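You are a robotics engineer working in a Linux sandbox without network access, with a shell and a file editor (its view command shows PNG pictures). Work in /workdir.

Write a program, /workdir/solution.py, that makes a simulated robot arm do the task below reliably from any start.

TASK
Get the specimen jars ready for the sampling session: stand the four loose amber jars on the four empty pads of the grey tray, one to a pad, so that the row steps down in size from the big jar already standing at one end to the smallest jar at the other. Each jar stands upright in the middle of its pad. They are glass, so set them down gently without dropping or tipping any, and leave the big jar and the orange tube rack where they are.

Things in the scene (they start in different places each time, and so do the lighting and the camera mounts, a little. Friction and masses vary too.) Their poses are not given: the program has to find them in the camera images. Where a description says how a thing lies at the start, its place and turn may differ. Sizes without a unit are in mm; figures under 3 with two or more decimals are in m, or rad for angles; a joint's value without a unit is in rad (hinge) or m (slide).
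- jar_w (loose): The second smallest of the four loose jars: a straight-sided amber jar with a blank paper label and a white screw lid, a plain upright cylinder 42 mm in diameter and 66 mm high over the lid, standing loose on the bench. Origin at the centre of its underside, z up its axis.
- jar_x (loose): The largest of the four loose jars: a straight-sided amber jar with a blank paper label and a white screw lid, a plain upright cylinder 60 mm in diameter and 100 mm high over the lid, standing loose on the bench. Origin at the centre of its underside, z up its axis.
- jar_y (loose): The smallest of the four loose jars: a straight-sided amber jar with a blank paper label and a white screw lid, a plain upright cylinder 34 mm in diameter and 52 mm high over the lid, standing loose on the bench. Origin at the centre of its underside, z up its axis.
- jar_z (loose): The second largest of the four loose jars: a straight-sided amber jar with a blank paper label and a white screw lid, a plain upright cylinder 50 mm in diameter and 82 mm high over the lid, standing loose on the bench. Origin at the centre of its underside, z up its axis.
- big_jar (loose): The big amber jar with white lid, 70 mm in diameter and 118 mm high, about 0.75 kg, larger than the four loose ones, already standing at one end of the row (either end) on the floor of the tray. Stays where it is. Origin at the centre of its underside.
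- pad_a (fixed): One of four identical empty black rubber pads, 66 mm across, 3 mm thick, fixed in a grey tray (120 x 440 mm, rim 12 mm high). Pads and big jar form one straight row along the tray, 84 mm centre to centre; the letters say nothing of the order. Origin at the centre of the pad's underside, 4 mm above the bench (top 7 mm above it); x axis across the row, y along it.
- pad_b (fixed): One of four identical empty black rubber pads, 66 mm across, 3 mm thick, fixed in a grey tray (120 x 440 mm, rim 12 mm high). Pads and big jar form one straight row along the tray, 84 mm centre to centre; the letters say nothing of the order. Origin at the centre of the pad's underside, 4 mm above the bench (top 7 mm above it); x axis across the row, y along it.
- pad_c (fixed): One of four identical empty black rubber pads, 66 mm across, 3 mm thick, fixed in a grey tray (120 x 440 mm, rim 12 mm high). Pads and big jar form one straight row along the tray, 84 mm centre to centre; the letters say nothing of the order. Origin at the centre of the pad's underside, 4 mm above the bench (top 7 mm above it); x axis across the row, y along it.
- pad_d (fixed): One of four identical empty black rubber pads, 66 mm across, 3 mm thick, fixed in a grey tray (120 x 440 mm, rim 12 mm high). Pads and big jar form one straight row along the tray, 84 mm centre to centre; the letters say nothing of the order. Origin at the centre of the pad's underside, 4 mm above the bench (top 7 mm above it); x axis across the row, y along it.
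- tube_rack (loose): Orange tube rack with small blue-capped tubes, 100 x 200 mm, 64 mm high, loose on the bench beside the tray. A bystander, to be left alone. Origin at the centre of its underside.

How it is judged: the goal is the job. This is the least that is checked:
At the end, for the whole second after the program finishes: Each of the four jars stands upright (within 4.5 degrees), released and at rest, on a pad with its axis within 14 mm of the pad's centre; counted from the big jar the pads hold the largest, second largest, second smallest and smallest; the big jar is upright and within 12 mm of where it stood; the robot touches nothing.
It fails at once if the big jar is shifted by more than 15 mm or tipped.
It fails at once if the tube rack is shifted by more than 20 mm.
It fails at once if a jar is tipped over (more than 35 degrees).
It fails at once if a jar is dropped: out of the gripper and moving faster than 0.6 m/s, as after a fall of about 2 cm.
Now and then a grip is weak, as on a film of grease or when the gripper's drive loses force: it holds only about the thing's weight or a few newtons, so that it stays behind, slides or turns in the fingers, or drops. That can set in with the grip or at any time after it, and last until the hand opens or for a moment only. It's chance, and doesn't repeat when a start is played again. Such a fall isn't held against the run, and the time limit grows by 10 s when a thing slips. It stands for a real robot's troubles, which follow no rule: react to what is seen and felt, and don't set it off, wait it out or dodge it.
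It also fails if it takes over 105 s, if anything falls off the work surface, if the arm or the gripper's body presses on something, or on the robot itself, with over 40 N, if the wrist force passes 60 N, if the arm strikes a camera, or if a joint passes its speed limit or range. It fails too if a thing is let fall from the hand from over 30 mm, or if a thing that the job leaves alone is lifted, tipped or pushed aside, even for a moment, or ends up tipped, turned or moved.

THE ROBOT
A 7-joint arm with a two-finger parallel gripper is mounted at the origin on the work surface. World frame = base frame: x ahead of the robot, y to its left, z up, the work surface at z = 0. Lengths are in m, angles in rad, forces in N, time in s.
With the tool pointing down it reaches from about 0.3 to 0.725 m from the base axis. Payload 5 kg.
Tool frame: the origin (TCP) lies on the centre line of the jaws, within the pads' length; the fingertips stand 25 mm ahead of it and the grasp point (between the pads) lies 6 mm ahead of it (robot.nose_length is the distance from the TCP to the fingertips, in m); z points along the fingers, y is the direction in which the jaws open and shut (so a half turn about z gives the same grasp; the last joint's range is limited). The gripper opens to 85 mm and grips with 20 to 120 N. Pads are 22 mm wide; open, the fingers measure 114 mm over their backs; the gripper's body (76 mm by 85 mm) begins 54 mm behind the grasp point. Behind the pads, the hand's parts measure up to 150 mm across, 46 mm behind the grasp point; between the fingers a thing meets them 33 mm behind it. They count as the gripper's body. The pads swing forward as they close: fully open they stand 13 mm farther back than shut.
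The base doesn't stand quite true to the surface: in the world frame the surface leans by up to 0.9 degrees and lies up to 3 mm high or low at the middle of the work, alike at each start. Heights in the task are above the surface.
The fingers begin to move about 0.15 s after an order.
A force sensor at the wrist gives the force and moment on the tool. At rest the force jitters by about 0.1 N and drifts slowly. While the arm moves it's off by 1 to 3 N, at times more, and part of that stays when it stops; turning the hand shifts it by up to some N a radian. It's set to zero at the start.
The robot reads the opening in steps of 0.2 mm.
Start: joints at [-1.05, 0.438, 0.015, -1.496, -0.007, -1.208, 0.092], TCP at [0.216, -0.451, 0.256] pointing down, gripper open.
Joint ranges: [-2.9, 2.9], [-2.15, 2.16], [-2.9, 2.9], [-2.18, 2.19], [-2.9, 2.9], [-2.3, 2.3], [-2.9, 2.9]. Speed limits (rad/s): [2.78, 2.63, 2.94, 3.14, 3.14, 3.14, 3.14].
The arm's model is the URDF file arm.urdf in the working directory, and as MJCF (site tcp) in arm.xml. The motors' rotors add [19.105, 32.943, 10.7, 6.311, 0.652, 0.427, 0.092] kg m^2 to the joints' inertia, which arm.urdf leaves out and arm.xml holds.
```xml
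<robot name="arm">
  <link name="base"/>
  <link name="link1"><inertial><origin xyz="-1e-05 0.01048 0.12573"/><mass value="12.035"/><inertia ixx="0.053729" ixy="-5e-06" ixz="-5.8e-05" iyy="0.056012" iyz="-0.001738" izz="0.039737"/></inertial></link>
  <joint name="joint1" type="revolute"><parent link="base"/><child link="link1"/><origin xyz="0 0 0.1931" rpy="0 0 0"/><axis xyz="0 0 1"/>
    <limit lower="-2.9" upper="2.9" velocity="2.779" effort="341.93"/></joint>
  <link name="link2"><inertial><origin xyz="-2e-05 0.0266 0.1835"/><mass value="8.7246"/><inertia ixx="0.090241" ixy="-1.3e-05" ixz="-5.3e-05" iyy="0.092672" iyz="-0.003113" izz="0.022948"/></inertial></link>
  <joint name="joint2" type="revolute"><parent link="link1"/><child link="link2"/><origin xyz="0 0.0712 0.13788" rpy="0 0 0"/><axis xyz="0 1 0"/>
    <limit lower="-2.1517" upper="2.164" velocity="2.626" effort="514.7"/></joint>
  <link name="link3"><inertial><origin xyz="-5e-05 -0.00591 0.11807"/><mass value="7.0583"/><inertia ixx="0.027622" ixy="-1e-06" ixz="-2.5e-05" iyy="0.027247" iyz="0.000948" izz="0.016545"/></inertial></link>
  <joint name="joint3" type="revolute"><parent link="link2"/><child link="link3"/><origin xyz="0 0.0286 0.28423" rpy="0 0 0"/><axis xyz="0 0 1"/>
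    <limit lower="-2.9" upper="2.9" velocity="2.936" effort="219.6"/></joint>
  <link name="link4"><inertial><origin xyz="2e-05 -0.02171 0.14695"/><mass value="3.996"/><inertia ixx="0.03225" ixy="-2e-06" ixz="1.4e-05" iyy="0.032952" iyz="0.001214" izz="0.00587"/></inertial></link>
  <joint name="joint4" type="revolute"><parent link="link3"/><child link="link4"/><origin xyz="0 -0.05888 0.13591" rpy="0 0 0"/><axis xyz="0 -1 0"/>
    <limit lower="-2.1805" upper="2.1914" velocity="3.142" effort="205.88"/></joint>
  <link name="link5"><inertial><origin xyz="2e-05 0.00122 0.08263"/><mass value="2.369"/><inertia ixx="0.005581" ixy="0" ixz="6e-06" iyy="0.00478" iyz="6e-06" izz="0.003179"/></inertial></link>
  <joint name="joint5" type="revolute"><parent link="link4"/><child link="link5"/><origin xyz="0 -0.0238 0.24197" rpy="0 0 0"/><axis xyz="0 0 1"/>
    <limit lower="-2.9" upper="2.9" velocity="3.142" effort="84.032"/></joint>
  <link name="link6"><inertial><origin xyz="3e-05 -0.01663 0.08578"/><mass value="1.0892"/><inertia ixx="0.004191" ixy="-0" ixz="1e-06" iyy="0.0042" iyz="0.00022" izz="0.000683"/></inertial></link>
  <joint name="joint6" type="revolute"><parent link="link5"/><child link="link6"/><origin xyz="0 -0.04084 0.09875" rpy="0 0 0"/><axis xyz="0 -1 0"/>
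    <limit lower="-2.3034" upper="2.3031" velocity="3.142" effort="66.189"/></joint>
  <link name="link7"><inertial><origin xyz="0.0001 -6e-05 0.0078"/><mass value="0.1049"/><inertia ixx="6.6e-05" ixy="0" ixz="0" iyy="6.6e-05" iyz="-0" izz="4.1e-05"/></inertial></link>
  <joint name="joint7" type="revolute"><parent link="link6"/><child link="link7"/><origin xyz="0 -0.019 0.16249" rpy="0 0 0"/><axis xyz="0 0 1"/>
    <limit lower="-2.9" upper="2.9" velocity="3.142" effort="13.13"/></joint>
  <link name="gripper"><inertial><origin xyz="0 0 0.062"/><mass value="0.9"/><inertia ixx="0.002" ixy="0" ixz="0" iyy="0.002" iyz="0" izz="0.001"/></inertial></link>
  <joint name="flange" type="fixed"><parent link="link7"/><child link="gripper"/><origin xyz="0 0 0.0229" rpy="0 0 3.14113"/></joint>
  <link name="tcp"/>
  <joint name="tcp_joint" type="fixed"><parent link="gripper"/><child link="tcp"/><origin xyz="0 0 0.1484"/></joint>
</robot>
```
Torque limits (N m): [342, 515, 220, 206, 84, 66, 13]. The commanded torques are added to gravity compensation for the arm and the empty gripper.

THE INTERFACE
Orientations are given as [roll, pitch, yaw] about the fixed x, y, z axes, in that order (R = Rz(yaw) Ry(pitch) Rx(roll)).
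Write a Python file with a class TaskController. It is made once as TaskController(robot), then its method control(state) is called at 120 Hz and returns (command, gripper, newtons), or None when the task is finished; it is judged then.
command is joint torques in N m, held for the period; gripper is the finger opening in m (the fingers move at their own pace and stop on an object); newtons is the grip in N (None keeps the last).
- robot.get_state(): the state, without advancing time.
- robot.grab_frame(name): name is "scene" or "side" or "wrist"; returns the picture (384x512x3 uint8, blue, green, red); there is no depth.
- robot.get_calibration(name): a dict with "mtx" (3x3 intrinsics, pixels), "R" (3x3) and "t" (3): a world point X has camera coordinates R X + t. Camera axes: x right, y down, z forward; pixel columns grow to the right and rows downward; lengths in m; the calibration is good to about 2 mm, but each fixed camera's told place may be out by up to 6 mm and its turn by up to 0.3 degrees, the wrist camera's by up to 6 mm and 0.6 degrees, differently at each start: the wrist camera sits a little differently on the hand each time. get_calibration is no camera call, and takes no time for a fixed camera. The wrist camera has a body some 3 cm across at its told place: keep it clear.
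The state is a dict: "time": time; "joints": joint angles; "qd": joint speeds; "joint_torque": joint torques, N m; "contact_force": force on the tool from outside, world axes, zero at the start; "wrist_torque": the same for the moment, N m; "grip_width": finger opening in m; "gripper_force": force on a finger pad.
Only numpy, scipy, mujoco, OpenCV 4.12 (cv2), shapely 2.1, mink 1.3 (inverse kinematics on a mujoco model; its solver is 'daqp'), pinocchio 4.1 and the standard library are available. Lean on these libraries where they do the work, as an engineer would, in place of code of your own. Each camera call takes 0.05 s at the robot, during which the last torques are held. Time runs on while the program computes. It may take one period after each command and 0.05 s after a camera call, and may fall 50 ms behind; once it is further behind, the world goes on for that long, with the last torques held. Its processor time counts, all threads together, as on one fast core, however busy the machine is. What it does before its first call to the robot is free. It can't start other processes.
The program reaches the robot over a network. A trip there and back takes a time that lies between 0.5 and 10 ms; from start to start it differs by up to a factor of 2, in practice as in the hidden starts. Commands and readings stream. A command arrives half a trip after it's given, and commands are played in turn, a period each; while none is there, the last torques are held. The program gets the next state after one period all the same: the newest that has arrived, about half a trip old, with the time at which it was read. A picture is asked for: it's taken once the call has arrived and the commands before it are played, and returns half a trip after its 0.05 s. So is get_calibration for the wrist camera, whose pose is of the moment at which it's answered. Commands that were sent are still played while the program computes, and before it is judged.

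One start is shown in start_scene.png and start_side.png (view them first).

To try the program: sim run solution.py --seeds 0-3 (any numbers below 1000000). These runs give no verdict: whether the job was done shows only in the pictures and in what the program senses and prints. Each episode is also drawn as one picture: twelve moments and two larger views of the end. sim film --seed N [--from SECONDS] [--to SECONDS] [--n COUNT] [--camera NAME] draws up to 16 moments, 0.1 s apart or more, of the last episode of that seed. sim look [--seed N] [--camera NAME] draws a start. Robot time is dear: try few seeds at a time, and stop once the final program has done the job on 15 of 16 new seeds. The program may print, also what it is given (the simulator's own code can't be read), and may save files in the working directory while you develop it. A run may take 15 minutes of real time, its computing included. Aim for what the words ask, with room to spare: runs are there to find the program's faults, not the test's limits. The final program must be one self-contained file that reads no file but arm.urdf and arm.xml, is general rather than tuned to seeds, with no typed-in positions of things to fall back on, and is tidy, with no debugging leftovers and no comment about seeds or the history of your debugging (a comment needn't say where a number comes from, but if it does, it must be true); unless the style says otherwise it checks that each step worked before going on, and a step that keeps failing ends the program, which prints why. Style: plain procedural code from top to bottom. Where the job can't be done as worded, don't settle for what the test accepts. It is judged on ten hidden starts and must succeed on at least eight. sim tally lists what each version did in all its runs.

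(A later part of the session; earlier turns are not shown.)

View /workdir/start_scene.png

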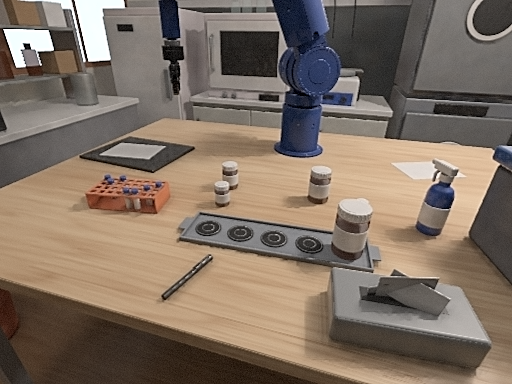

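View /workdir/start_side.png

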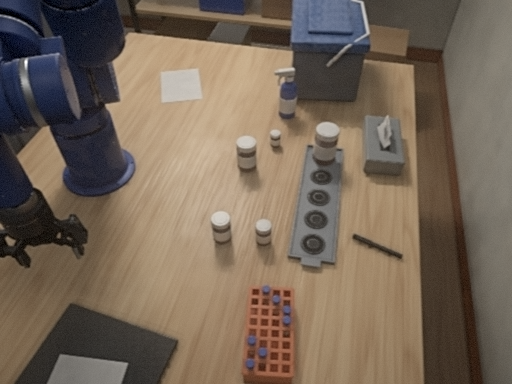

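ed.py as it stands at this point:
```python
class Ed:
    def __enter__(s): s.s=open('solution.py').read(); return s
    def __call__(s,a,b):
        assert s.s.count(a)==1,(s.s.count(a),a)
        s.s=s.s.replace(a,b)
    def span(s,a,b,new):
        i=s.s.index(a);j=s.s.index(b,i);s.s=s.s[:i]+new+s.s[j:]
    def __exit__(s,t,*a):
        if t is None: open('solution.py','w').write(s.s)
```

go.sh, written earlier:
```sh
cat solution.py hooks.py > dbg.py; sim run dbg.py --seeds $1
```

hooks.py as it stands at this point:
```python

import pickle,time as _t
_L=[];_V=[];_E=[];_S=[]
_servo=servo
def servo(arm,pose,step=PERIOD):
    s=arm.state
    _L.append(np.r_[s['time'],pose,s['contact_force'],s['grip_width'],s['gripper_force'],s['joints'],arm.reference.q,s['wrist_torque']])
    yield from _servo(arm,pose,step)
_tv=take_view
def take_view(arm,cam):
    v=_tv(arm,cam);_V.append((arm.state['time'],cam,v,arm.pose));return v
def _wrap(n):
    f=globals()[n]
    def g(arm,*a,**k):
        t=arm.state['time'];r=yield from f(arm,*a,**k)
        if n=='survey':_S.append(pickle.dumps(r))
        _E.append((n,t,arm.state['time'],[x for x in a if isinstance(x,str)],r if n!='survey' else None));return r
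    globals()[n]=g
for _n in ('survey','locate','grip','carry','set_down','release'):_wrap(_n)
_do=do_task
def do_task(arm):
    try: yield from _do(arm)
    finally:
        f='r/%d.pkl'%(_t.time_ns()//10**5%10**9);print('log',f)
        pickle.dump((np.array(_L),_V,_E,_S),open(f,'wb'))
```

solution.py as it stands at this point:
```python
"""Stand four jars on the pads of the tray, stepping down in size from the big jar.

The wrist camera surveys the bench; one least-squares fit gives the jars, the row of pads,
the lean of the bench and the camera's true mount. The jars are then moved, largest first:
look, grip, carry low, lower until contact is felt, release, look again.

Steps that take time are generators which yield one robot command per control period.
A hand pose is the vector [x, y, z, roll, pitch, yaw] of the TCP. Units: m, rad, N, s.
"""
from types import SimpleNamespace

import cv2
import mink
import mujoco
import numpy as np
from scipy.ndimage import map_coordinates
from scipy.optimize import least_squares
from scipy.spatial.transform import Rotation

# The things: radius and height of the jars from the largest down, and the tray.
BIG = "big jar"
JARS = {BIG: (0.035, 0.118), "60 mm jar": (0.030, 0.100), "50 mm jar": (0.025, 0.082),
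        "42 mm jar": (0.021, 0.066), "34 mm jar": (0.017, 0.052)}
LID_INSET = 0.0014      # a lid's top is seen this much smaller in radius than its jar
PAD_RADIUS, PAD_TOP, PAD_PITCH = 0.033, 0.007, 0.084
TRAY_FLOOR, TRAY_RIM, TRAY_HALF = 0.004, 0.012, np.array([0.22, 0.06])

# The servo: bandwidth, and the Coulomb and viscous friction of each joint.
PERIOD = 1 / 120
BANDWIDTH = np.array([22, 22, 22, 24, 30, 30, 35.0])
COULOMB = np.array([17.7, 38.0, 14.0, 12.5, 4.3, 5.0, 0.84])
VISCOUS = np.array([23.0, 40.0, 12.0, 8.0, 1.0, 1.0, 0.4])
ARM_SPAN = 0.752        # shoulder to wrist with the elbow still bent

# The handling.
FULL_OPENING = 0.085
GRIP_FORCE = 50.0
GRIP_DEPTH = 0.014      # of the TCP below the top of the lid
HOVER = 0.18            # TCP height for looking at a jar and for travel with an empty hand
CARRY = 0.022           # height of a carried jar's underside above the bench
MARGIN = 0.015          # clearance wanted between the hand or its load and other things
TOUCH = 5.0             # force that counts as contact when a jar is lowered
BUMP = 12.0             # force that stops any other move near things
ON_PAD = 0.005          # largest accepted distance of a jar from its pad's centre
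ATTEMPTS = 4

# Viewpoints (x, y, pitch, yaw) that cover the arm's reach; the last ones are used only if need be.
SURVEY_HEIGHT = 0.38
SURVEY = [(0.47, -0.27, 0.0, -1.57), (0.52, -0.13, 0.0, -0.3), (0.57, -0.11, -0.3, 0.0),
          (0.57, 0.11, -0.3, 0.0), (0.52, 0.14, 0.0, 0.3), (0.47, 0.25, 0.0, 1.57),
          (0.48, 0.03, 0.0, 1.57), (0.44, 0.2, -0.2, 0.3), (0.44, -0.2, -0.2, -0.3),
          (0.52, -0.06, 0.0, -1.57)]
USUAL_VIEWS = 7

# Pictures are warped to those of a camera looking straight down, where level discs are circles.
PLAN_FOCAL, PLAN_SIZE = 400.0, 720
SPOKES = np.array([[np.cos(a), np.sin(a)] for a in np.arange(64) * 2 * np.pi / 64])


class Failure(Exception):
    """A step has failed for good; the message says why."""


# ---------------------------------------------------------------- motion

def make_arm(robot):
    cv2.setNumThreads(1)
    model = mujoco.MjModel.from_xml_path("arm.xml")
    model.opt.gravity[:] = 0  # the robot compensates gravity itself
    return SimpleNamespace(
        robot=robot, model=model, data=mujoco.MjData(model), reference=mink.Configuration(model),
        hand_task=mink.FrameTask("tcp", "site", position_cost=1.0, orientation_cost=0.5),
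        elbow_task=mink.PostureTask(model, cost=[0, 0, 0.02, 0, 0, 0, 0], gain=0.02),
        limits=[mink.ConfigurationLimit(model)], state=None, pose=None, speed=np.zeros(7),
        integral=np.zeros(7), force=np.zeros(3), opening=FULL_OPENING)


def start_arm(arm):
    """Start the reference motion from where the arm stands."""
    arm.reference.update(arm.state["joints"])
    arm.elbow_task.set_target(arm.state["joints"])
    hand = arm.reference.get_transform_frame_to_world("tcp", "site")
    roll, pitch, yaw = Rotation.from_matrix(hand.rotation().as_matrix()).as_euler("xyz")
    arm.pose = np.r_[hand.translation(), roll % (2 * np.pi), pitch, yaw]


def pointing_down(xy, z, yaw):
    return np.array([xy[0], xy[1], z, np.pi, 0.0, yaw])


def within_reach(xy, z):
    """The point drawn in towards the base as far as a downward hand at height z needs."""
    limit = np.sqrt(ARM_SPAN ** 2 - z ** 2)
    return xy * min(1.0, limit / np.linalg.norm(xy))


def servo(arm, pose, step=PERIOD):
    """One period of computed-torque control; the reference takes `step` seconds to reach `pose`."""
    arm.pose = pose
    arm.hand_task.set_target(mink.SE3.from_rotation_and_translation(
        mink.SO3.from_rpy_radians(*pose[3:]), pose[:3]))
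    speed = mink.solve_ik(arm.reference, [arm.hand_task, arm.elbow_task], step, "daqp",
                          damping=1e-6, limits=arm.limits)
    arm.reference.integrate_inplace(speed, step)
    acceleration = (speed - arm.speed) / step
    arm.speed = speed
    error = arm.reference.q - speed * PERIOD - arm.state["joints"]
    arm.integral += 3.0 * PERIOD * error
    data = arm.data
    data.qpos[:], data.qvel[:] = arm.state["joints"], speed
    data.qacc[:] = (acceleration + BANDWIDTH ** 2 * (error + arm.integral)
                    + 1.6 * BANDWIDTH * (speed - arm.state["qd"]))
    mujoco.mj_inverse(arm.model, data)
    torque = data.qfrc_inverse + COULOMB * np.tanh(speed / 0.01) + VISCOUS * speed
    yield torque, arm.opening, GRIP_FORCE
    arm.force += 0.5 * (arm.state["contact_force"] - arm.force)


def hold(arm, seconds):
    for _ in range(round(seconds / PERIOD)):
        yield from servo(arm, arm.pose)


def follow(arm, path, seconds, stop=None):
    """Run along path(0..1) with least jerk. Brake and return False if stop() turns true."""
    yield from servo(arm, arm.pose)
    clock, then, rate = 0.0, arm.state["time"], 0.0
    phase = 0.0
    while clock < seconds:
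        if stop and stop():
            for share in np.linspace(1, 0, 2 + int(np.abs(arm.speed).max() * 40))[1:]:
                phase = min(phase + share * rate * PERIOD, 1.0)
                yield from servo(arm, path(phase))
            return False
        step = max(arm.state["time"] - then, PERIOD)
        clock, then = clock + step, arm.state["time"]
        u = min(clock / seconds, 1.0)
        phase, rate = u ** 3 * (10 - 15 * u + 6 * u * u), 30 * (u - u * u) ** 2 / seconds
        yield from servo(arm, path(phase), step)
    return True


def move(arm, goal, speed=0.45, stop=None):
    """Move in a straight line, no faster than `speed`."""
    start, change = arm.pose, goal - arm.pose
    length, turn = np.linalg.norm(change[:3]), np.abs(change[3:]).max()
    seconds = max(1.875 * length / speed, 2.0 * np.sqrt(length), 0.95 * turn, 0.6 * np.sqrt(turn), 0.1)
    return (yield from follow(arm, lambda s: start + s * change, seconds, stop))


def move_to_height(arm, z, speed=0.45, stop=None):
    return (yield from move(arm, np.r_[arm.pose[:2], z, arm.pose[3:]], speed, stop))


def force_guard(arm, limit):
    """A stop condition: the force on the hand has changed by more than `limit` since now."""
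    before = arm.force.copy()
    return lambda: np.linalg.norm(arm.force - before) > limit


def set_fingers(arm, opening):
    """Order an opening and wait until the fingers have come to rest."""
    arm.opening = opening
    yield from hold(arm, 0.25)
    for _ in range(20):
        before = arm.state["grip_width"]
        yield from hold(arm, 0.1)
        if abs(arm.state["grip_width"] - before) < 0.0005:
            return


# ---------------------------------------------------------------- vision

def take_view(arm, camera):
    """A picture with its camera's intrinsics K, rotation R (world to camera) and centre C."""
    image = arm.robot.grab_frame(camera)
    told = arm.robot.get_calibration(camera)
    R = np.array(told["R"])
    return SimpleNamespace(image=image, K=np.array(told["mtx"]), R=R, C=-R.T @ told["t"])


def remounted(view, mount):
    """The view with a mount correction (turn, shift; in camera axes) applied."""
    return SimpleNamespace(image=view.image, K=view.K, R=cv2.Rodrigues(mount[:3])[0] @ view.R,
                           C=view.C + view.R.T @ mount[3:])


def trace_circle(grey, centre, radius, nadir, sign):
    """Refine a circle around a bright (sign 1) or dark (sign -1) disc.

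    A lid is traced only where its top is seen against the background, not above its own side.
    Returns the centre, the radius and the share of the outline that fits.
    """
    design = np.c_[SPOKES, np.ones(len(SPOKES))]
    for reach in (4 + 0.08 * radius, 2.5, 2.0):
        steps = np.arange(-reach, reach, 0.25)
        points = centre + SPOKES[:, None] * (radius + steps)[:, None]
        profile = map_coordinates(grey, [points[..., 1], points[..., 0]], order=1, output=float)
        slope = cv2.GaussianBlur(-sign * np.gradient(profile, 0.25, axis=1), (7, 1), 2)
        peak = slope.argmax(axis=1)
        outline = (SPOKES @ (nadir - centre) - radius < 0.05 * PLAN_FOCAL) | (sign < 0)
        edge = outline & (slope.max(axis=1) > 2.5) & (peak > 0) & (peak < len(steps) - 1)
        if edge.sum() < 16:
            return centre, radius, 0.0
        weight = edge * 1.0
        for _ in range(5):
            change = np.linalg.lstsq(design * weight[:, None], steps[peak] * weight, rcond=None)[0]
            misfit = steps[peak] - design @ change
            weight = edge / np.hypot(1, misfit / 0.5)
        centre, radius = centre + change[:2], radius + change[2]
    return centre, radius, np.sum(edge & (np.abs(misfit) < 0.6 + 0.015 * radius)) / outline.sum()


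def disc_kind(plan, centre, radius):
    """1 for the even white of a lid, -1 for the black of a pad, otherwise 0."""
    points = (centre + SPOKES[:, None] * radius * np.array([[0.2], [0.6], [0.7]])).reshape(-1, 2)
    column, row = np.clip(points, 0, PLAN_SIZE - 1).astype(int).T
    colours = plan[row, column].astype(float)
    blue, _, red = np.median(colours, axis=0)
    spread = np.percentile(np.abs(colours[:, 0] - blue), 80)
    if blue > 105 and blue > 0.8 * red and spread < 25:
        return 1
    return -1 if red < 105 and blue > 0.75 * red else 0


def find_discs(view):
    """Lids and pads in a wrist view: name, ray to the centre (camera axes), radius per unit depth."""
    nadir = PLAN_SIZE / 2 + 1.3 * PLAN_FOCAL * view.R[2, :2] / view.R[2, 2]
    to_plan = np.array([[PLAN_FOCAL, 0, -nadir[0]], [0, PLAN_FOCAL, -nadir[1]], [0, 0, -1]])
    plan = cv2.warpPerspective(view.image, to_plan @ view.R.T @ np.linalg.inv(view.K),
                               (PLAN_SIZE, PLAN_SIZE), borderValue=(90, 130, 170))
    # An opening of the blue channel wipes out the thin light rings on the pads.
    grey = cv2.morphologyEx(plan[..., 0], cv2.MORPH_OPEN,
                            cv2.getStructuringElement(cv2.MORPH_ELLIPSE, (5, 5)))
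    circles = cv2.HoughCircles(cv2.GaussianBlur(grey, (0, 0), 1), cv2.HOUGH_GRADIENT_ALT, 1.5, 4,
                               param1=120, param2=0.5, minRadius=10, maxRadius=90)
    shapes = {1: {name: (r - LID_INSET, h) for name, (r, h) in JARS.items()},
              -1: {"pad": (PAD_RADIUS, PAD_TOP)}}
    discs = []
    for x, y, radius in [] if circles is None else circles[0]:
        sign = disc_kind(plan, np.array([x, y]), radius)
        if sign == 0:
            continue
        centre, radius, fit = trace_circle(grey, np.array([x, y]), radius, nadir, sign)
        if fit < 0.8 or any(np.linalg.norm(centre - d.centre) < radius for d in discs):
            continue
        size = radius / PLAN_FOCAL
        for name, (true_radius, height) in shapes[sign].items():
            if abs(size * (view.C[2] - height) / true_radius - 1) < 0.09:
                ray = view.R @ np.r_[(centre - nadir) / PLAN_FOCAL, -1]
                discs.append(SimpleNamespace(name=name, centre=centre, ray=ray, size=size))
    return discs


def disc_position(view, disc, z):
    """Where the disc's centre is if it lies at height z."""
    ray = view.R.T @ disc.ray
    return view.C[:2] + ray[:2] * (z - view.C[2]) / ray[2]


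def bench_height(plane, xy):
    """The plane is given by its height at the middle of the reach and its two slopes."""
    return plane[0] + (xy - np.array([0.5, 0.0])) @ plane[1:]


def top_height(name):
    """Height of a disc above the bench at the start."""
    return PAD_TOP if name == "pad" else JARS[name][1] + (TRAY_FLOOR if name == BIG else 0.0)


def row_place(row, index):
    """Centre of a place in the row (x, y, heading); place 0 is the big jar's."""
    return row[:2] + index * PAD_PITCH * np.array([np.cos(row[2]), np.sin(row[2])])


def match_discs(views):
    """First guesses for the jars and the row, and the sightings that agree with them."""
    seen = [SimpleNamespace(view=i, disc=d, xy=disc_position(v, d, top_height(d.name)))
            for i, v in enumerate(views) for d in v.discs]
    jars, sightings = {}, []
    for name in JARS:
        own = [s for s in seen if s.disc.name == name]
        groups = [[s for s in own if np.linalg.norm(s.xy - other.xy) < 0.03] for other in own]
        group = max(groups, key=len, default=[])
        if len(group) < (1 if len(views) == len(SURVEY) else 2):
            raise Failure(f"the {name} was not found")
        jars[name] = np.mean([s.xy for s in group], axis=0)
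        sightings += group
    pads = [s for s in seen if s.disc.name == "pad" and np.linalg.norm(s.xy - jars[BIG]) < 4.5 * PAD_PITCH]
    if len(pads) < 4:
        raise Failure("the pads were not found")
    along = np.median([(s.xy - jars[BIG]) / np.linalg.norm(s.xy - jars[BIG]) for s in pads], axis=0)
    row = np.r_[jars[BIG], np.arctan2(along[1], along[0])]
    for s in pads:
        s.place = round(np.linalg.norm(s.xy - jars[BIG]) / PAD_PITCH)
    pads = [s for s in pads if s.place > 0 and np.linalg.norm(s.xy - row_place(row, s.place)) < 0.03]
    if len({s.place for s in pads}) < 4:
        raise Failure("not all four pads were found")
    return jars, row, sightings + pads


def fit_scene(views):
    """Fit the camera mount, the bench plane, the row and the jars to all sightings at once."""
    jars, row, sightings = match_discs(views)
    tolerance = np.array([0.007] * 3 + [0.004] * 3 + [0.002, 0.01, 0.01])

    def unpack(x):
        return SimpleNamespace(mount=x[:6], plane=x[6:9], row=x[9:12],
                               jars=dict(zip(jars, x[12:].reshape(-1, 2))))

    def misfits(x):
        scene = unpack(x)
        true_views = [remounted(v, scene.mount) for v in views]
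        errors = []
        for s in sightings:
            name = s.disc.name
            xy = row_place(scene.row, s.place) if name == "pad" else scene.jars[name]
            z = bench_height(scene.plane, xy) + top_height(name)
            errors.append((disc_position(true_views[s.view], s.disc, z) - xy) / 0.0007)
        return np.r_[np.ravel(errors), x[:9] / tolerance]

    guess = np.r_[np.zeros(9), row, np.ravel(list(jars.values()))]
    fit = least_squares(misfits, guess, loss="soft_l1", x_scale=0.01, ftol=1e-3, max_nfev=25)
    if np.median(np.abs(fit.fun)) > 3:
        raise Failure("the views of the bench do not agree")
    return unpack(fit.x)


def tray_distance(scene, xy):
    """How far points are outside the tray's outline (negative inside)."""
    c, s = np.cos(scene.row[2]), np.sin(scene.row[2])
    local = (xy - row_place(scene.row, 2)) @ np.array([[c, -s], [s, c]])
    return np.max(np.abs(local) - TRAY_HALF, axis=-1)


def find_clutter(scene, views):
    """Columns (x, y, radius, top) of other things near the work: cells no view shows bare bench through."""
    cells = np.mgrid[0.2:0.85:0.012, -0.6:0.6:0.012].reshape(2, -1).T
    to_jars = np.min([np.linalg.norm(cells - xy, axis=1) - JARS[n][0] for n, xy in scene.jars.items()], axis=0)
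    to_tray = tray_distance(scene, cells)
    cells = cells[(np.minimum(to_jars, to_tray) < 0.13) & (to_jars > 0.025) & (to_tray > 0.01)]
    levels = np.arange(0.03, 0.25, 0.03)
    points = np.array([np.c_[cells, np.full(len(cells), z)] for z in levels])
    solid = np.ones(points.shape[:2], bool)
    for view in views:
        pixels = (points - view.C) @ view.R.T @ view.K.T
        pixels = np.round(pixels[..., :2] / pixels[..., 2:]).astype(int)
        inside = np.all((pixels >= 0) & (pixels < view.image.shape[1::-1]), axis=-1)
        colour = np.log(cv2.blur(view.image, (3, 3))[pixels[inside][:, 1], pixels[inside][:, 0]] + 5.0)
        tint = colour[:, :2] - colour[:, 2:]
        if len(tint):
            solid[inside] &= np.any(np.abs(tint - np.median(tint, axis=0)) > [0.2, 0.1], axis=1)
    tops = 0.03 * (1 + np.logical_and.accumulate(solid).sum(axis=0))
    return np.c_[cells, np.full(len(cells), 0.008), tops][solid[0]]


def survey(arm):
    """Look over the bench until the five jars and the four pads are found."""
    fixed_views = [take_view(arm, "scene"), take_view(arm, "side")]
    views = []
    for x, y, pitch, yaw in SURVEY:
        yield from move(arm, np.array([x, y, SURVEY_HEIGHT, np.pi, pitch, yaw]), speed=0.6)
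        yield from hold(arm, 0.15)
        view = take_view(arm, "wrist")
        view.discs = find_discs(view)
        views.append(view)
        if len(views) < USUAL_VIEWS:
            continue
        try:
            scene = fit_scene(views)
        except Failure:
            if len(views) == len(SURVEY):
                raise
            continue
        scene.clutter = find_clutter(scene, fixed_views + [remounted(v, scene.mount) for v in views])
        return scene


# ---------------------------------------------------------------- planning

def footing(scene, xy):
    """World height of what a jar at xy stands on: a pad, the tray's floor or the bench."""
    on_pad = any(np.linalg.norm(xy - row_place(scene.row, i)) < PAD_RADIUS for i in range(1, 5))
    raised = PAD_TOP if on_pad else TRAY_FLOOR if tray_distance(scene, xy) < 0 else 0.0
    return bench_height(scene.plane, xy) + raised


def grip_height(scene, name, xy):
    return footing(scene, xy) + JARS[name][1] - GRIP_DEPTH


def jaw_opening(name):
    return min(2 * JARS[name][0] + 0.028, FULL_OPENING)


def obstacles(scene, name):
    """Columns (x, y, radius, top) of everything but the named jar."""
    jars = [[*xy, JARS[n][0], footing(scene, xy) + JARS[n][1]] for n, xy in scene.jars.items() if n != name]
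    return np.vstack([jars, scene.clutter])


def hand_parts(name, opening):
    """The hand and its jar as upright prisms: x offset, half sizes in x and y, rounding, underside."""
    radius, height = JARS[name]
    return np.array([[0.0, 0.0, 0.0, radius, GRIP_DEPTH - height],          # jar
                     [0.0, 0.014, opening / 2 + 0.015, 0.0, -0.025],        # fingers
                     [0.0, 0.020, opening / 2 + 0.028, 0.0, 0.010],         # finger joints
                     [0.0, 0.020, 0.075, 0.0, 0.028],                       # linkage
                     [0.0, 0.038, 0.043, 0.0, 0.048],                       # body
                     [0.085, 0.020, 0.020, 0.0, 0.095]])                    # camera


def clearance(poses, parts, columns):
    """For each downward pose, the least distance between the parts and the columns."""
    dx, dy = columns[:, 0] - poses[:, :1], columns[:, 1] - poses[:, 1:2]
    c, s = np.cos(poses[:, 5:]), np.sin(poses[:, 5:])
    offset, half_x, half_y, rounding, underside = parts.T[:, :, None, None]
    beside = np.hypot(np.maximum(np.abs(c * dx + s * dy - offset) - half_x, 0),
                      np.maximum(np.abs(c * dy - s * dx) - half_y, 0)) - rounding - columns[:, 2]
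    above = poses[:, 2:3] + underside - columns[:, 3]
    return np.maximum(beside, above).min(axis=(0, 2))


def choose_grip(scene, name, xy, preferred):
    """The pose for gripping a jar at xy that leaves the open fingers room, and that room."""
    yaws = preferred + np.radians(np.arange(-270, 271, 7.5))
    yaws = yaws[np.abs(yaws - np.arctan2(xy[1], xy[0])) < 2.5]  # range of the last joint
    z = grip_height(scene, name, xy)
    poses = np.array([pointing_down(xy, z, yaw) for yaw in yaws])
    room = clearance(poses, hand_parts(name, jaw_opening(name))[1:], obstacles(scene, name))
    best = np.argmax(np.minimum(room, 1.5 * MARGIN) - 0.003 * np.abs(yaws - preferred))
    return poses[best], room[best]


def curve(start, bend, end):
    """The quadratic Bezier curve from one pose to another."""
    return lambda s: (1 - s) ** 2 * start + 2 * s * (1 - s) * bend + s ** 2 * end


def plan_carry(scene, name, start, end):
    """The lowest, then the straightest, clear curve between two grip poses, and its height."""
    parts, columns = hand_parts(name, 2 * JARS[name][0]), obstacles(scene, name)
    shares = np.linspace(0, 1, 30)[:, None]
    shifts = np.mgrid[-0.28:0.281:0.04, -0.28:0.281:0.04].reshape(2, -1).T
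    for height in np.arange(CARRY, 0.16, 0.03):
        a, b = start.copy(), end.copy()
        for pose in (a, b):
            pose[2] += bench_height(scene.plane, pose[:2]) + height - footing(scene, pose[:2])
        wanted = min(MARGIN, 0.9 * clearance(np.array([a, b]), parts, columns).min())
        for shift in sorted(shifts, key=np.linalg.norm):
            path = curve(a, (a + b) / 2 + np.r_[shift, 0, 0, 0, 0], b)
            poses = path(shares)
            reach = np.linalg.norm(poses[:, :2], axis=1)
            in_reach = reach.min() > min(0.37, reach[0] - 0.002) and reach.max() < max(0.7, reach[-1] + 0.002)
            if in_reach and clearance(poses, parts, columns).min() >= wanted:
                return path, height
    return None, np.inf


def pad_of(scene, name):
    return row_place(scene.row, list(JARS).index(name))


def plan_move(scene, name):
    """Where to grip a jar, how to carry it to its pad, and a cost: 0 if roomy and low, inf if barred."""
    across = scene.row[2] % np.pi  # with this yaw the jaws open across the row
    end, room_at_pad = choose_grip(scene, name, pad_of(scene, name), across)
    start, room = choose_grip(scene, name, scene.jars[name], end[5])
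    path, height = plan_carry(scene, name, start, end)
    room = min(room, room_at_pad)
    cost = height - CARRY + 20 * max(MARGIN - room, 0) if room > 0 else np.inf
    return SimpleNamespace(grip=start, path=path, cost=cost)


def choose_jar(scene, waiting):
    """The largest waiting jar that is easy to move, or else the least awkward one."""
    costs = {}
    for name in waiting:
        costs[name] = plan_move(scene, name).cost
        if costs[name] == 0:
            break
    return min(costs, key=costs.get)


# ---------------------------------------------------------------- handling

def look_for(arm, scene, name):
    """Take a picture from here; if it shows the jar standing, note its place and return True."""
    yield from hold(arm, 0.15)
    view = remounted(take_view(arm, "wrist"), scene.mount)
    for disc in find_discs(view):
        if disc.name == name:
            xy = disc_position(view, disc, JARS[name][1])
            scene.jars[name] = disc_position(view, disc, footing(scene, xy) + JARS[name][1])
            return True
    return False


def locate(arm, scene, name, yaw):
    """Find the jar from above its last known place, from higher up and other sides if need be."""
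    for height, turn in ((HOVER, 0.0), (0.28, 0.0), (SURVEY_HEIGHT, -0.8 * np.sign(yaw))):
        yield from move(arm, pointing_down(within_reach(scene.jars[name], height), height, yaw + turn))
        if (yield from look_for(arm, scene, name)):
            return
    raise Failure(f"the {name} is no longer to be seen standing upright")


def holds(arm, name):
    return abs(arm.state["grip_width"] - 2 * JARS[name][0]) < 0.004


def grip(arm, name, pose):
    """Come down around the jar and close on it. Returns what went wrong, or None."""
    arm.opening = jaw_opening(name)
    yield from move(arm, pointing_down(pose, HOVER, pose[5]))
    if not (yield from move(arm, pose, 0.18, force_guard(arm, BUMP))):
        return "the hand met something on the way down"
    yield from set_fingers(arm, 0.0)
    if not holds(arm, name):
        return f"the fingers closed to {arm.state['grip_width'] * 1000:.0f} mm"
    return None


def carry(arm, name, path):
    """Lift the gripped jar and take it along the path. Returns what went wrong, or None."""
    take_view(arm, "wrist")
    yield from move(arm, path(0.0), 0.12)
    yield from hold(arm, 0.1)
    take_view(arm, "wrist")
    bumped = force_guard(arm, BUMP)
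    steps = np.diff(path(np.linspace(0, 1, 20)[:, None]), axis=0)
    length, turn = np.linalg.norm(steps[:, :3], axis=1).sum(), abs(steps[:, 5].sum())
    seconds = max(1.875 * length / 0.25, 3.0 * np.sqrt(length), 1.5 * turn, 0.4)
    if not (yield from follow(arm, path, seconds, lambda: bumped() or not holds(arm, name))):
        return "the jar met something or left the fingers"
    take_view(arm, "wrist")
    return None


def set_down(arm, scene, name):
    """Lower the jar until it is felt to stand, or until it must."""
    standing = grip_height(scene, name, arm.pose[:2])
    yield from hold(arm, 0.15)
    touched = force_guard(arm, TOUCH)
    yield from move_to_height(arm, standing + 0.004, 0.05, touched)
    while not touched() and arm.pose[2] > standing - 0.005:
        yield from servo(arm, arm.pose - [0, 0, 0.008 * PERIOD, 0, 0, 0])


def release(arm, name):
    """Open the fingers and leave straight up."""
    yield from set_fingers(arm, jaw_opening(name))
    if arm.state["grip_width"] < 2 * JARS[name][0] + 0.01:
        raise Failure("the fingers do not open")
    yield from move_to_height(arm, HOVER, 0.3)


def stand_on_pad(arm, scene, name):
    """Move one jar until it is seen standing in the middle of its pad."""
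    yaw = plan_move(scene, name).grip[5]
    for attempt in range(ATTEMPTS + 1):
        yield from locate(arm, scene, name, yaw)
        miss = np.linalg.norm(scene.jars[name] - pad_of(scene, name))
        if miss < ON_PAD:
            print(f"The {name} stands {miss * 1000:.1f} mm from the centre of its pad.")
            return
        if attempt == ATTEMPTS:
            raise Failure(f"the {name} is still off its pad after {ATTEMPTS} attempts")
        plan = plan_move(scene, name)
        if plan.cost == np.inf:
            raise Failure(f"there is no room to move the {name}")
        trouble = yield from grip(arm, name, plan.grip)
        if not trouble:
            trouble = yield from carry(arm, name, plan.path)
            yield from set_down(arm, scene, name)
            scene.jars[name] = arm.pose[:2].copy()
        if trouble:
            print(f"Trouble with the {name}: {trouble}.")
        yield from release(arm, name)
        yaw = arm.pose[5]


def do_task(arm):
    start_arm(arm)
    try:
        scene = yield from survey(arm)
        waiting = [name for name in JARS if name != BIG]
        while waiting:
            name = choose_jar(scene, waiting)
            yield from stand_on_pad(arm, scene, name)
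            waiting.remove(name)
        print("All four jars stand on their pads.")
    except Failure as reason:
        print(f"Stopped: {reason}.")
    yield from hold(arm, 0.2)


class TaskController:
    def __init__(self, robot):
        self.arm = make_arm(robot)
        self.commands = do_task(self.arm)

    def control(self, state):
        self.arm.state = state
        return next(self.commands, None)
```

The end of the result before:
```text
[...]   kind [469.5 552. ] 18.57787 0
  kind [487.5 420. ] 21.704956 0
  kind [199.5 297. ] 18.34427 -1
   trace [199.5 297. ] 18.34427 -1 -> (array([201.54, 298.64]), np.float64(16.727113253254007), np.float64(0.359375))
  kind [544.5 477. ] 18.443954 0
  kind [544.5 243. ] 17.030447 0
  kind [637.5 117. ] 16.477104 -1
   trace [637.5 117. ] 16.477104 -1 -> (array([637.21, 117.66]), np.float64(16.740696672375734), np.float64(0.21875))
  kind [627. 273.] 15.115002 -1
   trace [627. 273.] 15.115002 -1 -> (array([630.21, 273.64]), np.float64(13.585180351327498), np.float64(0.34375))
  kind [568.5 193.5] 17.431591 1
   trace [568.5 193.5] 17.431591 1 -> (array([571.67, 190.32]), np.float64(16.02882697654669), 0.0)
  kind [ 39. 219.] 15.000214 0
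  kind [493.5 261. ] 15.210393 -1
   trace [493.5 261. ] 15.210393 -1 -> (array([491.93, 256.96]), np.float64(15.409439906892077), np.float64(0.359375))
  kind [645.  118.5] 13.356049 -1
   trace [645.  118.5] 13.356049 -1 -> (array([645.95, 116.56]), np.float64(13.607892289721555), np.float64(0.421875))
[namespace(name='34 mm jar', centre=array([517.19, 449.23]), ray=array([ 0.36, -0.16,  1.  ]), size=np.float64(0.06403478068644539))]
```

```bash
cd /workdir; python3 - <<'E'
from ed import Ed
with Ed() as e:
    e("for reach in (4 + 0.08 * radius, 2.5, 2.0):\n        steps = np.arange(-reach, reach, 0.25)","for reach in (2 + 0.25 * radius, 2 + 0.1 * radius, 2.5, 2.0):\n        steps = np.arange(-reach, reach, 0.25)")
    e.span("def find_discs","def disc_position",'''def rough_circles(grey):
    """The largest circle (x, y, radius, sign) in each bright or dark blob, over a range of thresholds."""
    small = cv2.resize(grey, None, fx=0.5, fy=0.5, interpolation=cv2.INTER_AREA)
    for sign, levels in ((1, range(230, 99, -13)), (-1, range(40, 121, 20))):
        for level in levels:
            blobs = (small > level if sign > 0 else small < level).astype(np.uint8)
            depth = cv2.distanceTransform(blobs, cv2.DIST_L2, 5)
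            count, labels, boxes, _ = cv2.connectedComponentsWithStats((depth > 4).astype(np.uint8))
            for label in range(1, count):
                x, y, width, height, _ = boxes[label]
                box = np.s_[y:y + height, x:x + width]
                _, radius, _, (dx, dy) = cv2.minMaxLoc(depth[box] * (labels[box] == label))
                if max(width, height) < 4 * radius:
                    yield np.array([x + dx, y + dy]) * 2 + 0.5, 2 * radius, sign


def find_discs(view):
    """Lids and pads in a wrist view: name, ray to the centre (camera axes), radius per unit depth."""
    nadir = PLAN_SIZE / 2 + 1.3 * PLAN_FOCAL * view.R[2, :2] / view.R[2, 2]
    to_plan = np.array([[PLAN_FOCAL, 0, -nadir[0]], [0, PLAN_FOCAL, -nadir[1]], [0, 0, -1]])
    plan = cv2.warpPerspective(view.image, to_plan @ view.R.T @ np.linalg.inv(view.K),
                               (PLAN_SIZE, PLAN_SIZE), borderValue=(90, 130, 170))
    # An opening of the blue channel wipes out the thin light rings on the pads.
    grey = cv2.morphologyEx(plan[..., 0], cv2.MORPH_OPEN,
                            cv2.getStructuringElement(cv2.MORPH_ELLIPSE, (5, 5)))
    shapes = {1: {name: (r - LID_INSET, h) for name, (r, h) in JARS.items()},
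              -1: {"pad": (PAD_RADIUS, PAD_TOP)}}
    discs = []
    for centre, radius, sign in rough_circles(grey):
        known = any(np.linalg.norm(centre - d.centre) < d.size * PLAN_FOCAL for d in discs)
        if known or disc_kind(plan, centre, radius) != sign:
            continue
        centre, radius, fit = trace_circle(grey, centre, radius, nadir, sign)
        size = radius / PLAN_FOCAL
        for name, (true_radius, height) in shapes[sign].items():
            if fit > 0.8 and abs(size * (view.C[2] - height) / true_radius - 1) < 0.08:
                ray = view.R @ np.r_[(centre - nadir) / PLAN_FOCAL, -1]
                discs.append(SimpleNamespace(name=name, centre=centre, ray=ray, size=size))
    return discs


''')
E
cat > bench.py <<'E'
import pickle,glob,time,sys
import solution,oldsol
from solution import *
cv2.setNumThreads(1)
views=[]
for f in sorted(glob.glob('d/s*.pkl')):
    out,L=pickle.load(open(f,'rb'));views+=[SimpleNamespace(image=o[1],K=o[2]['mtx'],R=o[2]['R'],C=-o[2]['R'].T@o[2]['t']) for o in out[2:]]
for f in sorted(glob.glob('r/*.pkl')):
    L,V,E,S=pickle.load(open(f,'rb'));views+=[v for t,c,v,p in V if c=='wrist' and p[2]>0.17]
T=[0,0];N=[0,0]
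for i,v in enumerate(views):
    r=[]
    for k,m in enumerate((oldsol,solution)):
        t=time.process_time();r.append(sorted(d.name[:3] for d in m.find_discs(v)));T[k]+=time.process_time()-t;N[k]+=len(r[-1])
    if r[0]!=r[1]: print(i,*r)
print(np.array(T)/len(views),N)
E
python3 -c "
s=open('dbg.py').read();open('oldsol.py','w').write(s[:s.index('import pickle,time as')])"; OMP_NUM_THREADS=1 python3 bench.py
```

```text
2 ['34 ', '42 ', '50 ', '60 ', 'pad'] ['34 ', '42 ', 'pad']
13 ['34 ', '60 ', 'big', 'pad', 'pad'] ['34 ', '60 ', 'big', 'pad', 'pad', 'pad']
14 ['34 ', '42 ', '50 ', '60 ', 'pad', 'pad', 'pad', 'pad'] ['34 ', '42 ', '50 ', 'pad', 'pad', 'pad', 'pad']
18 ['42 ', '60 ', 'pad', 'pad', 'pad', 'pad'] ['42 ', '60 ', 'pad', 'pad', 'pad']
23 ['34 ', '42 ', '60 ', 'pad', 'pad', 'pad'] ['34 ', '60 ', 'pad', 'pad', 'pad']
25 ['50 ', '60 ', 'pad', 'pad', 'pad', 'pad'] ['34 ', '50 ', '60 ', 'pad', 'pad', 'pad', 'pad']
27 ['34 ', '42 ', 'pad'] ['34 ', '42 ']
39 ['34 ', '60 ', 'pad'] ['34 ', '60 ']
46 ['34 ', '42 ', '50 ', 'pad', 'pad'] ['34 ', '42 ', '50 ', 'pad', 'pad', 'pad']
55 ['pad'] ['50 ', 'pad']
60 ['34 ', '50 ', 'pad'] ['34 ', '42 ', '50 ', 'pad']
62 ['34 ', '42 '] ['42 ']
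[0.13747897 0.06215699] [267, 264]
```

```bash
cd /workdir; cat >> bench.py <<'E'
np.set_printoptions(precision=1,suppress=True)
for i in (2,14,23,62):
    v=views[i];new=find_discs(v)
    for d in oldsol.find_discs(v):
        if d.name in [n.name for n in new]: continue
        print('view',i,d.name,d.centre,d.size*400)
        tc,dk=trace_circle,disc_kind
        def t2(*a):
            r=tc(*a)
            if np.linalg.norm(a[1]-d.centre)<30:print('     ->',r)
            return r
        def d2(*a):
            r=dk(*a)
            if np.linalg.norm(a[1]-d.centre)<30:print('  kind',a[1],a[2],r)
            return r
        solution.trace_circle=t2;solution.disc_kind=d2;find_discs(v);solution.trace_circle=tc;solution.disc_kind=dk
E
OMP_NUM_THREADS=1 python3 bench.py | tail -n +14
```

```text
view 2 50 mm jar [265.9 498.3] 22.530888788481345
  kind [264.5 500.5] 16.799999237060547 1
     -> (array([265.9, 498.4]), np.float64(22.519609848035785), np.float64(0.8))
  kind [268.5 498.5] 19.575199127197266 1
     -> (array([265.9, 498.4]), np.float64(22.508637620380004), np.float64(0.8))
  kind [268.5 498.5] 20.375198364257812 1
     -> (array([265.9, 498.4]), np.float64(22.508787827478486), np.float64(0.8))
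  kind [268.5 498.5] 20.375198364257812 1
     -> (array([265.9, 498.4]), np.float64(22.508787827478486), np.float64(0.8))
  kind [268.5 498.5] 21.575199127197266 1
     -> (array([265.9, 498.4]), np.float64(22.52303679652776), np.float64(0.8))
  kind [268.5 498.5] 21.581398010253906 1
     -> (array([266. , 498.4]), np.float64(22.51175132369216), np.float64(0.8))
view 2 60 mm jar [339.4 133.8] 28.625890586578873
  kind [340.5 136.5] 23.17519760131836 1
     -> (array([340.5, 136.5]), 23.17519760131836, 0.0)
  kind [340.5 132.5] 25.968997955322266 1
     -> (array([339.4, 133.8]), np.float64(28.665829649234855), np.float64(0.8))
  kind [340.5 132.5] 26.362796783447266 1
     -> (array([339.4, 133.8]), np.float64(28.62612314519055), np.float64(0.8))
  kind [340.5 132.5] 26.362796783447266 1
     -> (array([339.4, 133.8]), np.float64(28.62612314519055), np.float64(0.8))
  kind [340.5 132.5] 26.79379653930664 1
     -> (array([339.4, 133.7]), np.float64(28.539258024184665), np.float64(0.8))
view 14 60 mm jar [387.7 169.4] 28.57718624111675
  kind [388.5 170.5] 26.362796783447266 1
     -> (array([387.3, 171. ]), np.float64(30.029724684287395), np.float64(0.6944444444444444))
  kind [388.5 170.5] 27.56899642944336 1
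     -> (array([386.8, 172.5]), np.float64(31.415250248761875), np.float64(0.6666666666666666))
  kind [386.5 170.5] 27.968997955322266 1
     -> (array([386.8, 172.9]), np.float64(31.759568271008913), np.float64(0.6944444444444444))
  kind [386.5 170.5] 29.162796020507812 1
     -> (array([386.9, 172.3]), np.float64(31.252324484929744), np.float64(0.6666666666666666))
  kind [386.5 168.5] 29.5751953125 1
     -> (array([387.2, 171.3]), np.float64(30.277800891418593), np.float64(0.75))
view 23 42 mm jar [250.3 207.3] 26.343862974570577
  kind [248.5 204.5] 19.575199127197266 1
     -> (array([250.3, 207.2]), np.float64(26.28204282015448), np.float64(0.8))
  kind [250.5 206.5] 24.768997192382812 1
     -> (array([250.3, 207.2]), np.float64(26.299216734975293), np.float64(0.8))
  kind [250.5 208.5] 25.968997955322266 1
     -> (array([250.3, 207.3]), np.float64(26.37205198030685), np.float64(0.8))
  kind [250.5 206.5] 26.362796783447266 1
     -> (array([250.3, 207.3]), np.float64(26.370802262908242), np.float64(0.8))
  kind [250.5 206.5] 26.362796783447266 1
     -> (array([250.3, 207.3]), np.float64(26.370802262908242), np.float64(0.8))
  kind [248.5 208.5] 27.56899642944336 1
     -> (array([250.3, 207.3]), np.float64(26.377708630369447), np.float64(0.8))
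view 62 34 mm jar [361.2 399.1] 27.59927235625101
  kind [360.5 398.5] 24.393798828125 1
     -> (array([361.2, 399.1]), np.float64(27.65031419968387), np.float64(0.9487179487179487))
  kind [360.5 398.5] 25.575199127197266 1
     -> (array([361.2, 399. ]), np.float64(27.631326412469672), np.float64(0.9487179487179487))
  kind [360.5 398.5] 25.968997955322266 1
     -> (array([361.2, 399.1]), np.float64(27.629781196897486), np.float64(0.9487179487179487))
  kind [360.5 398.5] 26.362796783447266 1
     -> (array([361.2, 399.1]), np.float64(27.633109062031274), np.float64(0.9487179487179487))
  kind [360.5 396.5] 26.362796783447266 1
     -> (array([361.2, 399.1]), np.float64(27.663857268915606), np.float64(0.9487179487179487))
```

```bash
cd /workdir; python3 - <<'E'
from ed import Ed
with Ed() as e:
    e("(2 + 0.25 * radius, 2 + 0.1 * radius, 2.5, 2.0)","(2 + 0.08 * radius, 2.5, 2.0)")
    e("depth[box] * (labels[box] == label))","depth[box] * (labels[box] == label))")
    e("* 2 + 0.5, 2 * radius, sign","* 2 + 0.5, 2 * radius + 1, sign")
    e("{name: (r - LID_INSET, h) for","{name: (r - LID_INSET, h + TRAY_FLOOR) for")
    e("if fit > 0.8 and abs(size * (view.C[2] - height) / true_radius - 1) < 0.08:","if fit > 0.75 and abs(np.log(size * (view.C[2] - height) / true_radius)) < 0.1:")

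    # motion profile
    e.span("def follow(","def move_to_height",'''def follow(arm, path, speed, stop=None):
    """Run along path(0..1) at up to `speed`. Brake and return False if stop() turns true."""
    shares = np.linspace(0, 1, 201)
    steps = np.diff(path(shares[:, None]), axis=0)
    cruise = np.maximum(np.linalg.norm(steps[:, :3], axis=1) / speed, np.abs(steps[:, 3:]).max(axis=1) / TURN_SPEED)
    cruise = np.r_[0, np.cumsum(cruise + 1e-6)]  # time to each share of the path at full speed
    ramp = 0.35 + 0.6 * speed
    seconds = max(cruise[-1], ramp) + ramp
    times = np.linspace(0, seconds, 2001)
    progress = np.cumsum(1 - np.cos(np.pi * np.minimum(np.minimum(times, seconds - times) / ramp, 1)))
    phases = np.interp(progress / progress[-1] * cruise[-1], cruise, shares)

    yield from servo(arm, arm.pose)
    clock, then = 0.0, arm.state["time"]
    while clock < seconds:
        if stop and (yield from stop()):
            for share in np.linspace(1, 0, 4 + int(40 * np.abs(arm.speed).max())):
                clock += share * PERIOD
                yield from servo(arm, path(np.interp(clock, times, phases)))
            return False
        step = max(arm.state["time"] - then, PERIOD)
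        clock, then = clock + step, arm.state["time"]
        yield from servo(arm, path(np.interp(clock, times, phases)), step)
    return True


def move(arm, goal, speed=0.35, stop=None):
    """Move in a straight line."""
    start = arm.pose
    if np.abs(goal - start).max() < 1e-6:
        return True
    return (yield from follow(arm, lambda s: start + s * (goal - start), speed, stop))


'''.replace("(yield from stop())","stop()"))
    e("def move_to_height(arm, z, speed=0.45, stop=None):\n    return (yield from move(arm, np.r_[arm.pose[:2], z, arm.pose[3:]], speed, stop))\n\n\n","")
    e("ARM_SPAN =","TURN_SPEED = 1.5\nARM_SPAN =")
    e("speed=0.6)","speed=0.45)")
    e("GRIP_FORCE = 50.0","GRIP_FORCE = 25.0")
    e("TOUCH = 5.0 ","TOUCH = 4.0 ")
    e("BUMP = 12.0 ","BUMP = 8.0  ")
    e("ATTEMPTS = 4","ATTEMPTS = 5")
    e("MARGIN = 0.015 ","CARRY_SPEED = 0.11\nMARGIN = 0.015 ")
    e.span("def set_fingers","# ------------------------------------------------------",'''def give_way(arm, free, seconds):
    """Hold still, but rise while something pushes the hand up harder than the force `free`."""
    for _ in range(round(seconds / PERIOD)):
        rise = np.clip(0.0003 * (arm.force[2] - free[2] - 1.5), 0, 0.006)
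        yield from servo(arm, arm.pose + UP * rise * PERIOD)


''')
    e("# The handling.","UP = np.array([0, 0, 1.0, 0, 0, 0])\n\n# The handling.")
    e("bent\n\nUP","bent\nUP")
    e.span("def holds(","def stand_on_pad",'''def grip_fault(arm, name):
    """What the fingers feel to be wrong with the grip, or None."""
    if abs(arm.state["grip_width"] - 2 * JARS[name][0]) > 0.004:
        return f"the fingers are {arm.state['grip_width'] * 1000:.0f} mm apart"
    if arm.state["gripper_force"] < 0.4 * GRIP_FORCE:
        return "the grip is weak"
    return None


def grip(arm, name, pose):
    """Come down around the jar and close on it. Returns what went wrong, or None."""
    arm.opening = jaw_opening(name)
    yield from move(arm, pointing_down(pose, HOVER, pose[5]))
    if not (yield from move(arm, pose, 0.12, force_guard(arm, BUMP))):
        return "the hand met something on the way down"
    # The pads swing forward as they close, so close slowly and let the hand ride up.
    diameter = 2 * JARS[name][0]
    arm.opening = diameter + 0.004
    yield from hold(arm, 0.25)
    arm.free = arm.force.copy()
    for arm.opening in np.linspace(diameter + 0.004, diameter - 0.006, 80):
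        yield from give_way(arm, arm.free, PERIOD)
    arm.opening = 0.0
    yield from give_way(arm, arm.free, 0.4)
    return grip_fault(arm, name)


def watch_jar(arm, scene, name):
    """Returns a check on the gripped jar: has its lid's edge moved in the wrist picture since now?"""
    view = remounted(take_view(arm, "wrist"), scene.mount)
    radius, yaw = JARS[name][0], arm.pose[5]
    edge = arm.pose[:3] + [radius * np.cos(yaw), radius * np.sin(yaw), GRIP_DEPTH]
    pixel = view.K @ view.R @ (edge - view.C)
    column, row = np.round(pixel[:2] / pixel[2]).astype(int)
    patch = view.image[row - 40:row + 12, column - 30:column + 30, 0]
    sight_line = np.array([[radius + s * (0.085 - radius), 0, 0.012, 0, GRIP_DEPTH - 0.03 + s * 0.13]
                           for s in np.linspace(0, 1, 8)])
    columns = obstacles(scene, name)

    def has_moved():
        if clearance(arm.pose[None], sight_line, columns)[0] < 0.005:
            return False  # another jar is in the way of the camera
        window = arm.robot.grab_frame("wrist")[row - 55:row + 27, column - 45:column + 45, 0]
        _, likeness, _, corner = cv2.minMaxLoc(cv2.matchTemplate(window, patch, cv2.TM_CCOEFF_NORMED))
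        return likeness < 0.6 or np.abs(np.subtract(corner, 15)).max() > 4

    return has_moved


def carry(arm, scene, name, path):
    """Lift the gripped jar and take it along the path. Returns what went wrong, or None."""
    has_moved = watch_jar(arm, scene, name)
    trouble, next_look = None, 0.0

    def felt():
        nonlocal trouble
        bumped = np.linalg.norm(arm.force - arm.free) > BUMP
        trouble = grip_fault(arm, name) or ("it met something" if bumped else None)
        return trouble

    def felt_or_seen():
        nonlocal trouble, next_look
        if not felt() and arm.state["time"] > next_look:
            next_look = arm.state["time"] + 0.15
            trouble = "it slipped in the fingers" if has_moved() else None
        return trouble

    if (yield from move(arm, path(0.0), 0.05, lambda: grip_fault(arm, name))):
        yield from follow(arm, path, CARRY_SPEED, felt_or_seen)
    else:
        trouble = "the grip gave way on lifting"
    return trouble


def leave_rim(arm, scene, name, path):
    """If the jar was stopped over the tray's rim, move it along its path to the nearest flat place."""
    poses = path(np.linspace(0, 1, 200)[:, None])
    flat = poses[np.abs(tray_distance(scene, poses[:, :2])) > JARS[name][0] + 0.004]
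    if len(flat) and abs(tray_distance(scene, arm.pose[:2])) < JARS[name][0] + 0.002:
        nearest = flat[np.linalg.norm(flat[:, :2] - arm.pose[:2], axis=1).argmin()]
        yield from move(arm, nearest, 0.03, force_guard(arm, BUMP))


def set_down(arm, scene, name):
    """Lower the jar slowly until it is felt to stand, or until it must be standing."""
    standing = grip_height(scene, name, arm.pose[:2])
    yield from give_way(arm, arm.free, 0.15)
    speed = 0.0
    while arm.force[2] - arm.free[2] < TOUCH and arm.pose[2] > standing - 0.005:
        wanted = np.interp(arm.pose[2] - standing, [0.003, 0.006, 0.025, 0.04], [0.005, 0.012, 0.012, 0.04])
        speed = min(speed + 0.1 * PERIOD, wanted)
        yield from servo(arm, arm.pose - UP * speed * PERIOD)


def release(arm, name):
    """Open the fingers and leave straight up."""
    arm.opening = jaw_opening(name)
    for _ in range(20):
        yield from hold(arm, 0.1)
        if arm.state["grip_width"] > arm.opening - 0.003:
            yield from move(arm, pointing_down(arm.pose, HOVER, arm.pose[5]), 0.2)
            return
    raise Failure("the fingers do not open")


''')
    e("""            trouble = yield from carry(arm, name, plan.path)
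""","""            trouble = yield from carry(arm, scene, name, plan.path)
            yield from leave_rim(arm, scene, name, plan.path)
""")
    e("force=np.zeros(3), opening","force=np.zeros(3), free=np.zeros(3), opening")
E
OMP_NUM_THREADS=1 python3 bench.py | grep -v -e kind -e '->'
cat >> hooks.py <<'E'
_mt=cv2.matchTemplate;_M=[]
def _m(w,p,k):
    r=_mt(w,p,k);a=cv2.minMaxLoc(r);_M.append((round(a[1],2),a[3][0]-15,a[3][1]-15));_V.append((_L[-1][0],'patch',(w,p),_M[-1]));return r
cv2.matchTemplate=_m
E
sh go.sh 3-4
```

```text
13 ['34 ', '60 ', 'big', 'pad', 'pad'] ['34 ', '60 ', 'big', 'pad', 'pad', 'pad']
16 ['34 ', '60 ', 'pad', 'pad', 'pad'] ['34 ', '50 ', '60 ', 'pad', 'pad', 'pad']
18 ['42 ', '60 ', 'pad', 'pad', 'pad', 'pad'] ['42 ', '60 ', 'pad', 'pad', 'pad']
25 ['50 ', '60 ', 'pad', 'pad', 'pad', 'pad'] ['34 ', '50 ', '60 ', 'pad', 'pad', 'pad', 'pad']
27 ['34 ', '42 ', 'pad'] ['34 ', '42 ']
39 ['34 ', '60 ', 'pad'] ['34 ', '60 ']
45 ['42 ', '50 '] ['42 ', '50 ', '60 ']
46 ['34 ', '42 ', '50 ', 'pad', 'pad'] ['34 ', '42 ', '50 ', 'pad', 'pad', 'pad']
50 ['34 ', '50 ', '60 ', 'big', 'pad', 'pad', 'pad'] ['34 ', '50 ', '60 ', 'big', 'pad', 'pad']
55 ['pad'] ['50 ', 'pad']
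60 ['34 ', '50 ', 'pad'] ['34 ', '42 ', '50 ', 'pad']
[0.13193158 0.04709753] [267, 270]
seed 3: ran (62.91 s, 0.49 s of it while the program computed)
  peaks (forces smoothed over 0.04 s; joint_speed as a share of its limit): {'wrist_N': 23.63, 'joint_speed': 0.45}
  printed:
    The 60 mm jar stands 0.4 mm from the centre of its pad.
    The 50 mm jar stands 0.9 mm from the centre of its pad.
    The 42 mm jar stands 0.7 mm from the centre of its pad.
    The 34 mm jar stands 1.0 mm from the centre of its pad.
    All four jars stand on their pads.
    log r/141313094.pkl
seed 4: ran (64.88 s, 0.53 s of it while the program computed)
  peaks (forces smoothed over 0.04 s; joint_speed as a share of its limit): {'wrist_N': 24.49, 'joint_speed': 0.45}
  printed:
    The 60 mm jar stands 0.2 mm from the centre of its pad.
    The 50 mm jar stands 0.3 mm from the centre of its pad.
    The 42 mm jar stands 0.6 mm from the centre of its pad.
    The 34 mm jar stands 0.5 mm from the centre of its pad.
    All four jars stand on their pads.
    log r/141343740.pkl
seed 3 drawn, picture: /workdir/pics/film_11_3.png
seed 4 drawn, picture: /workdir/pics/film_11_4.png
2 run
```

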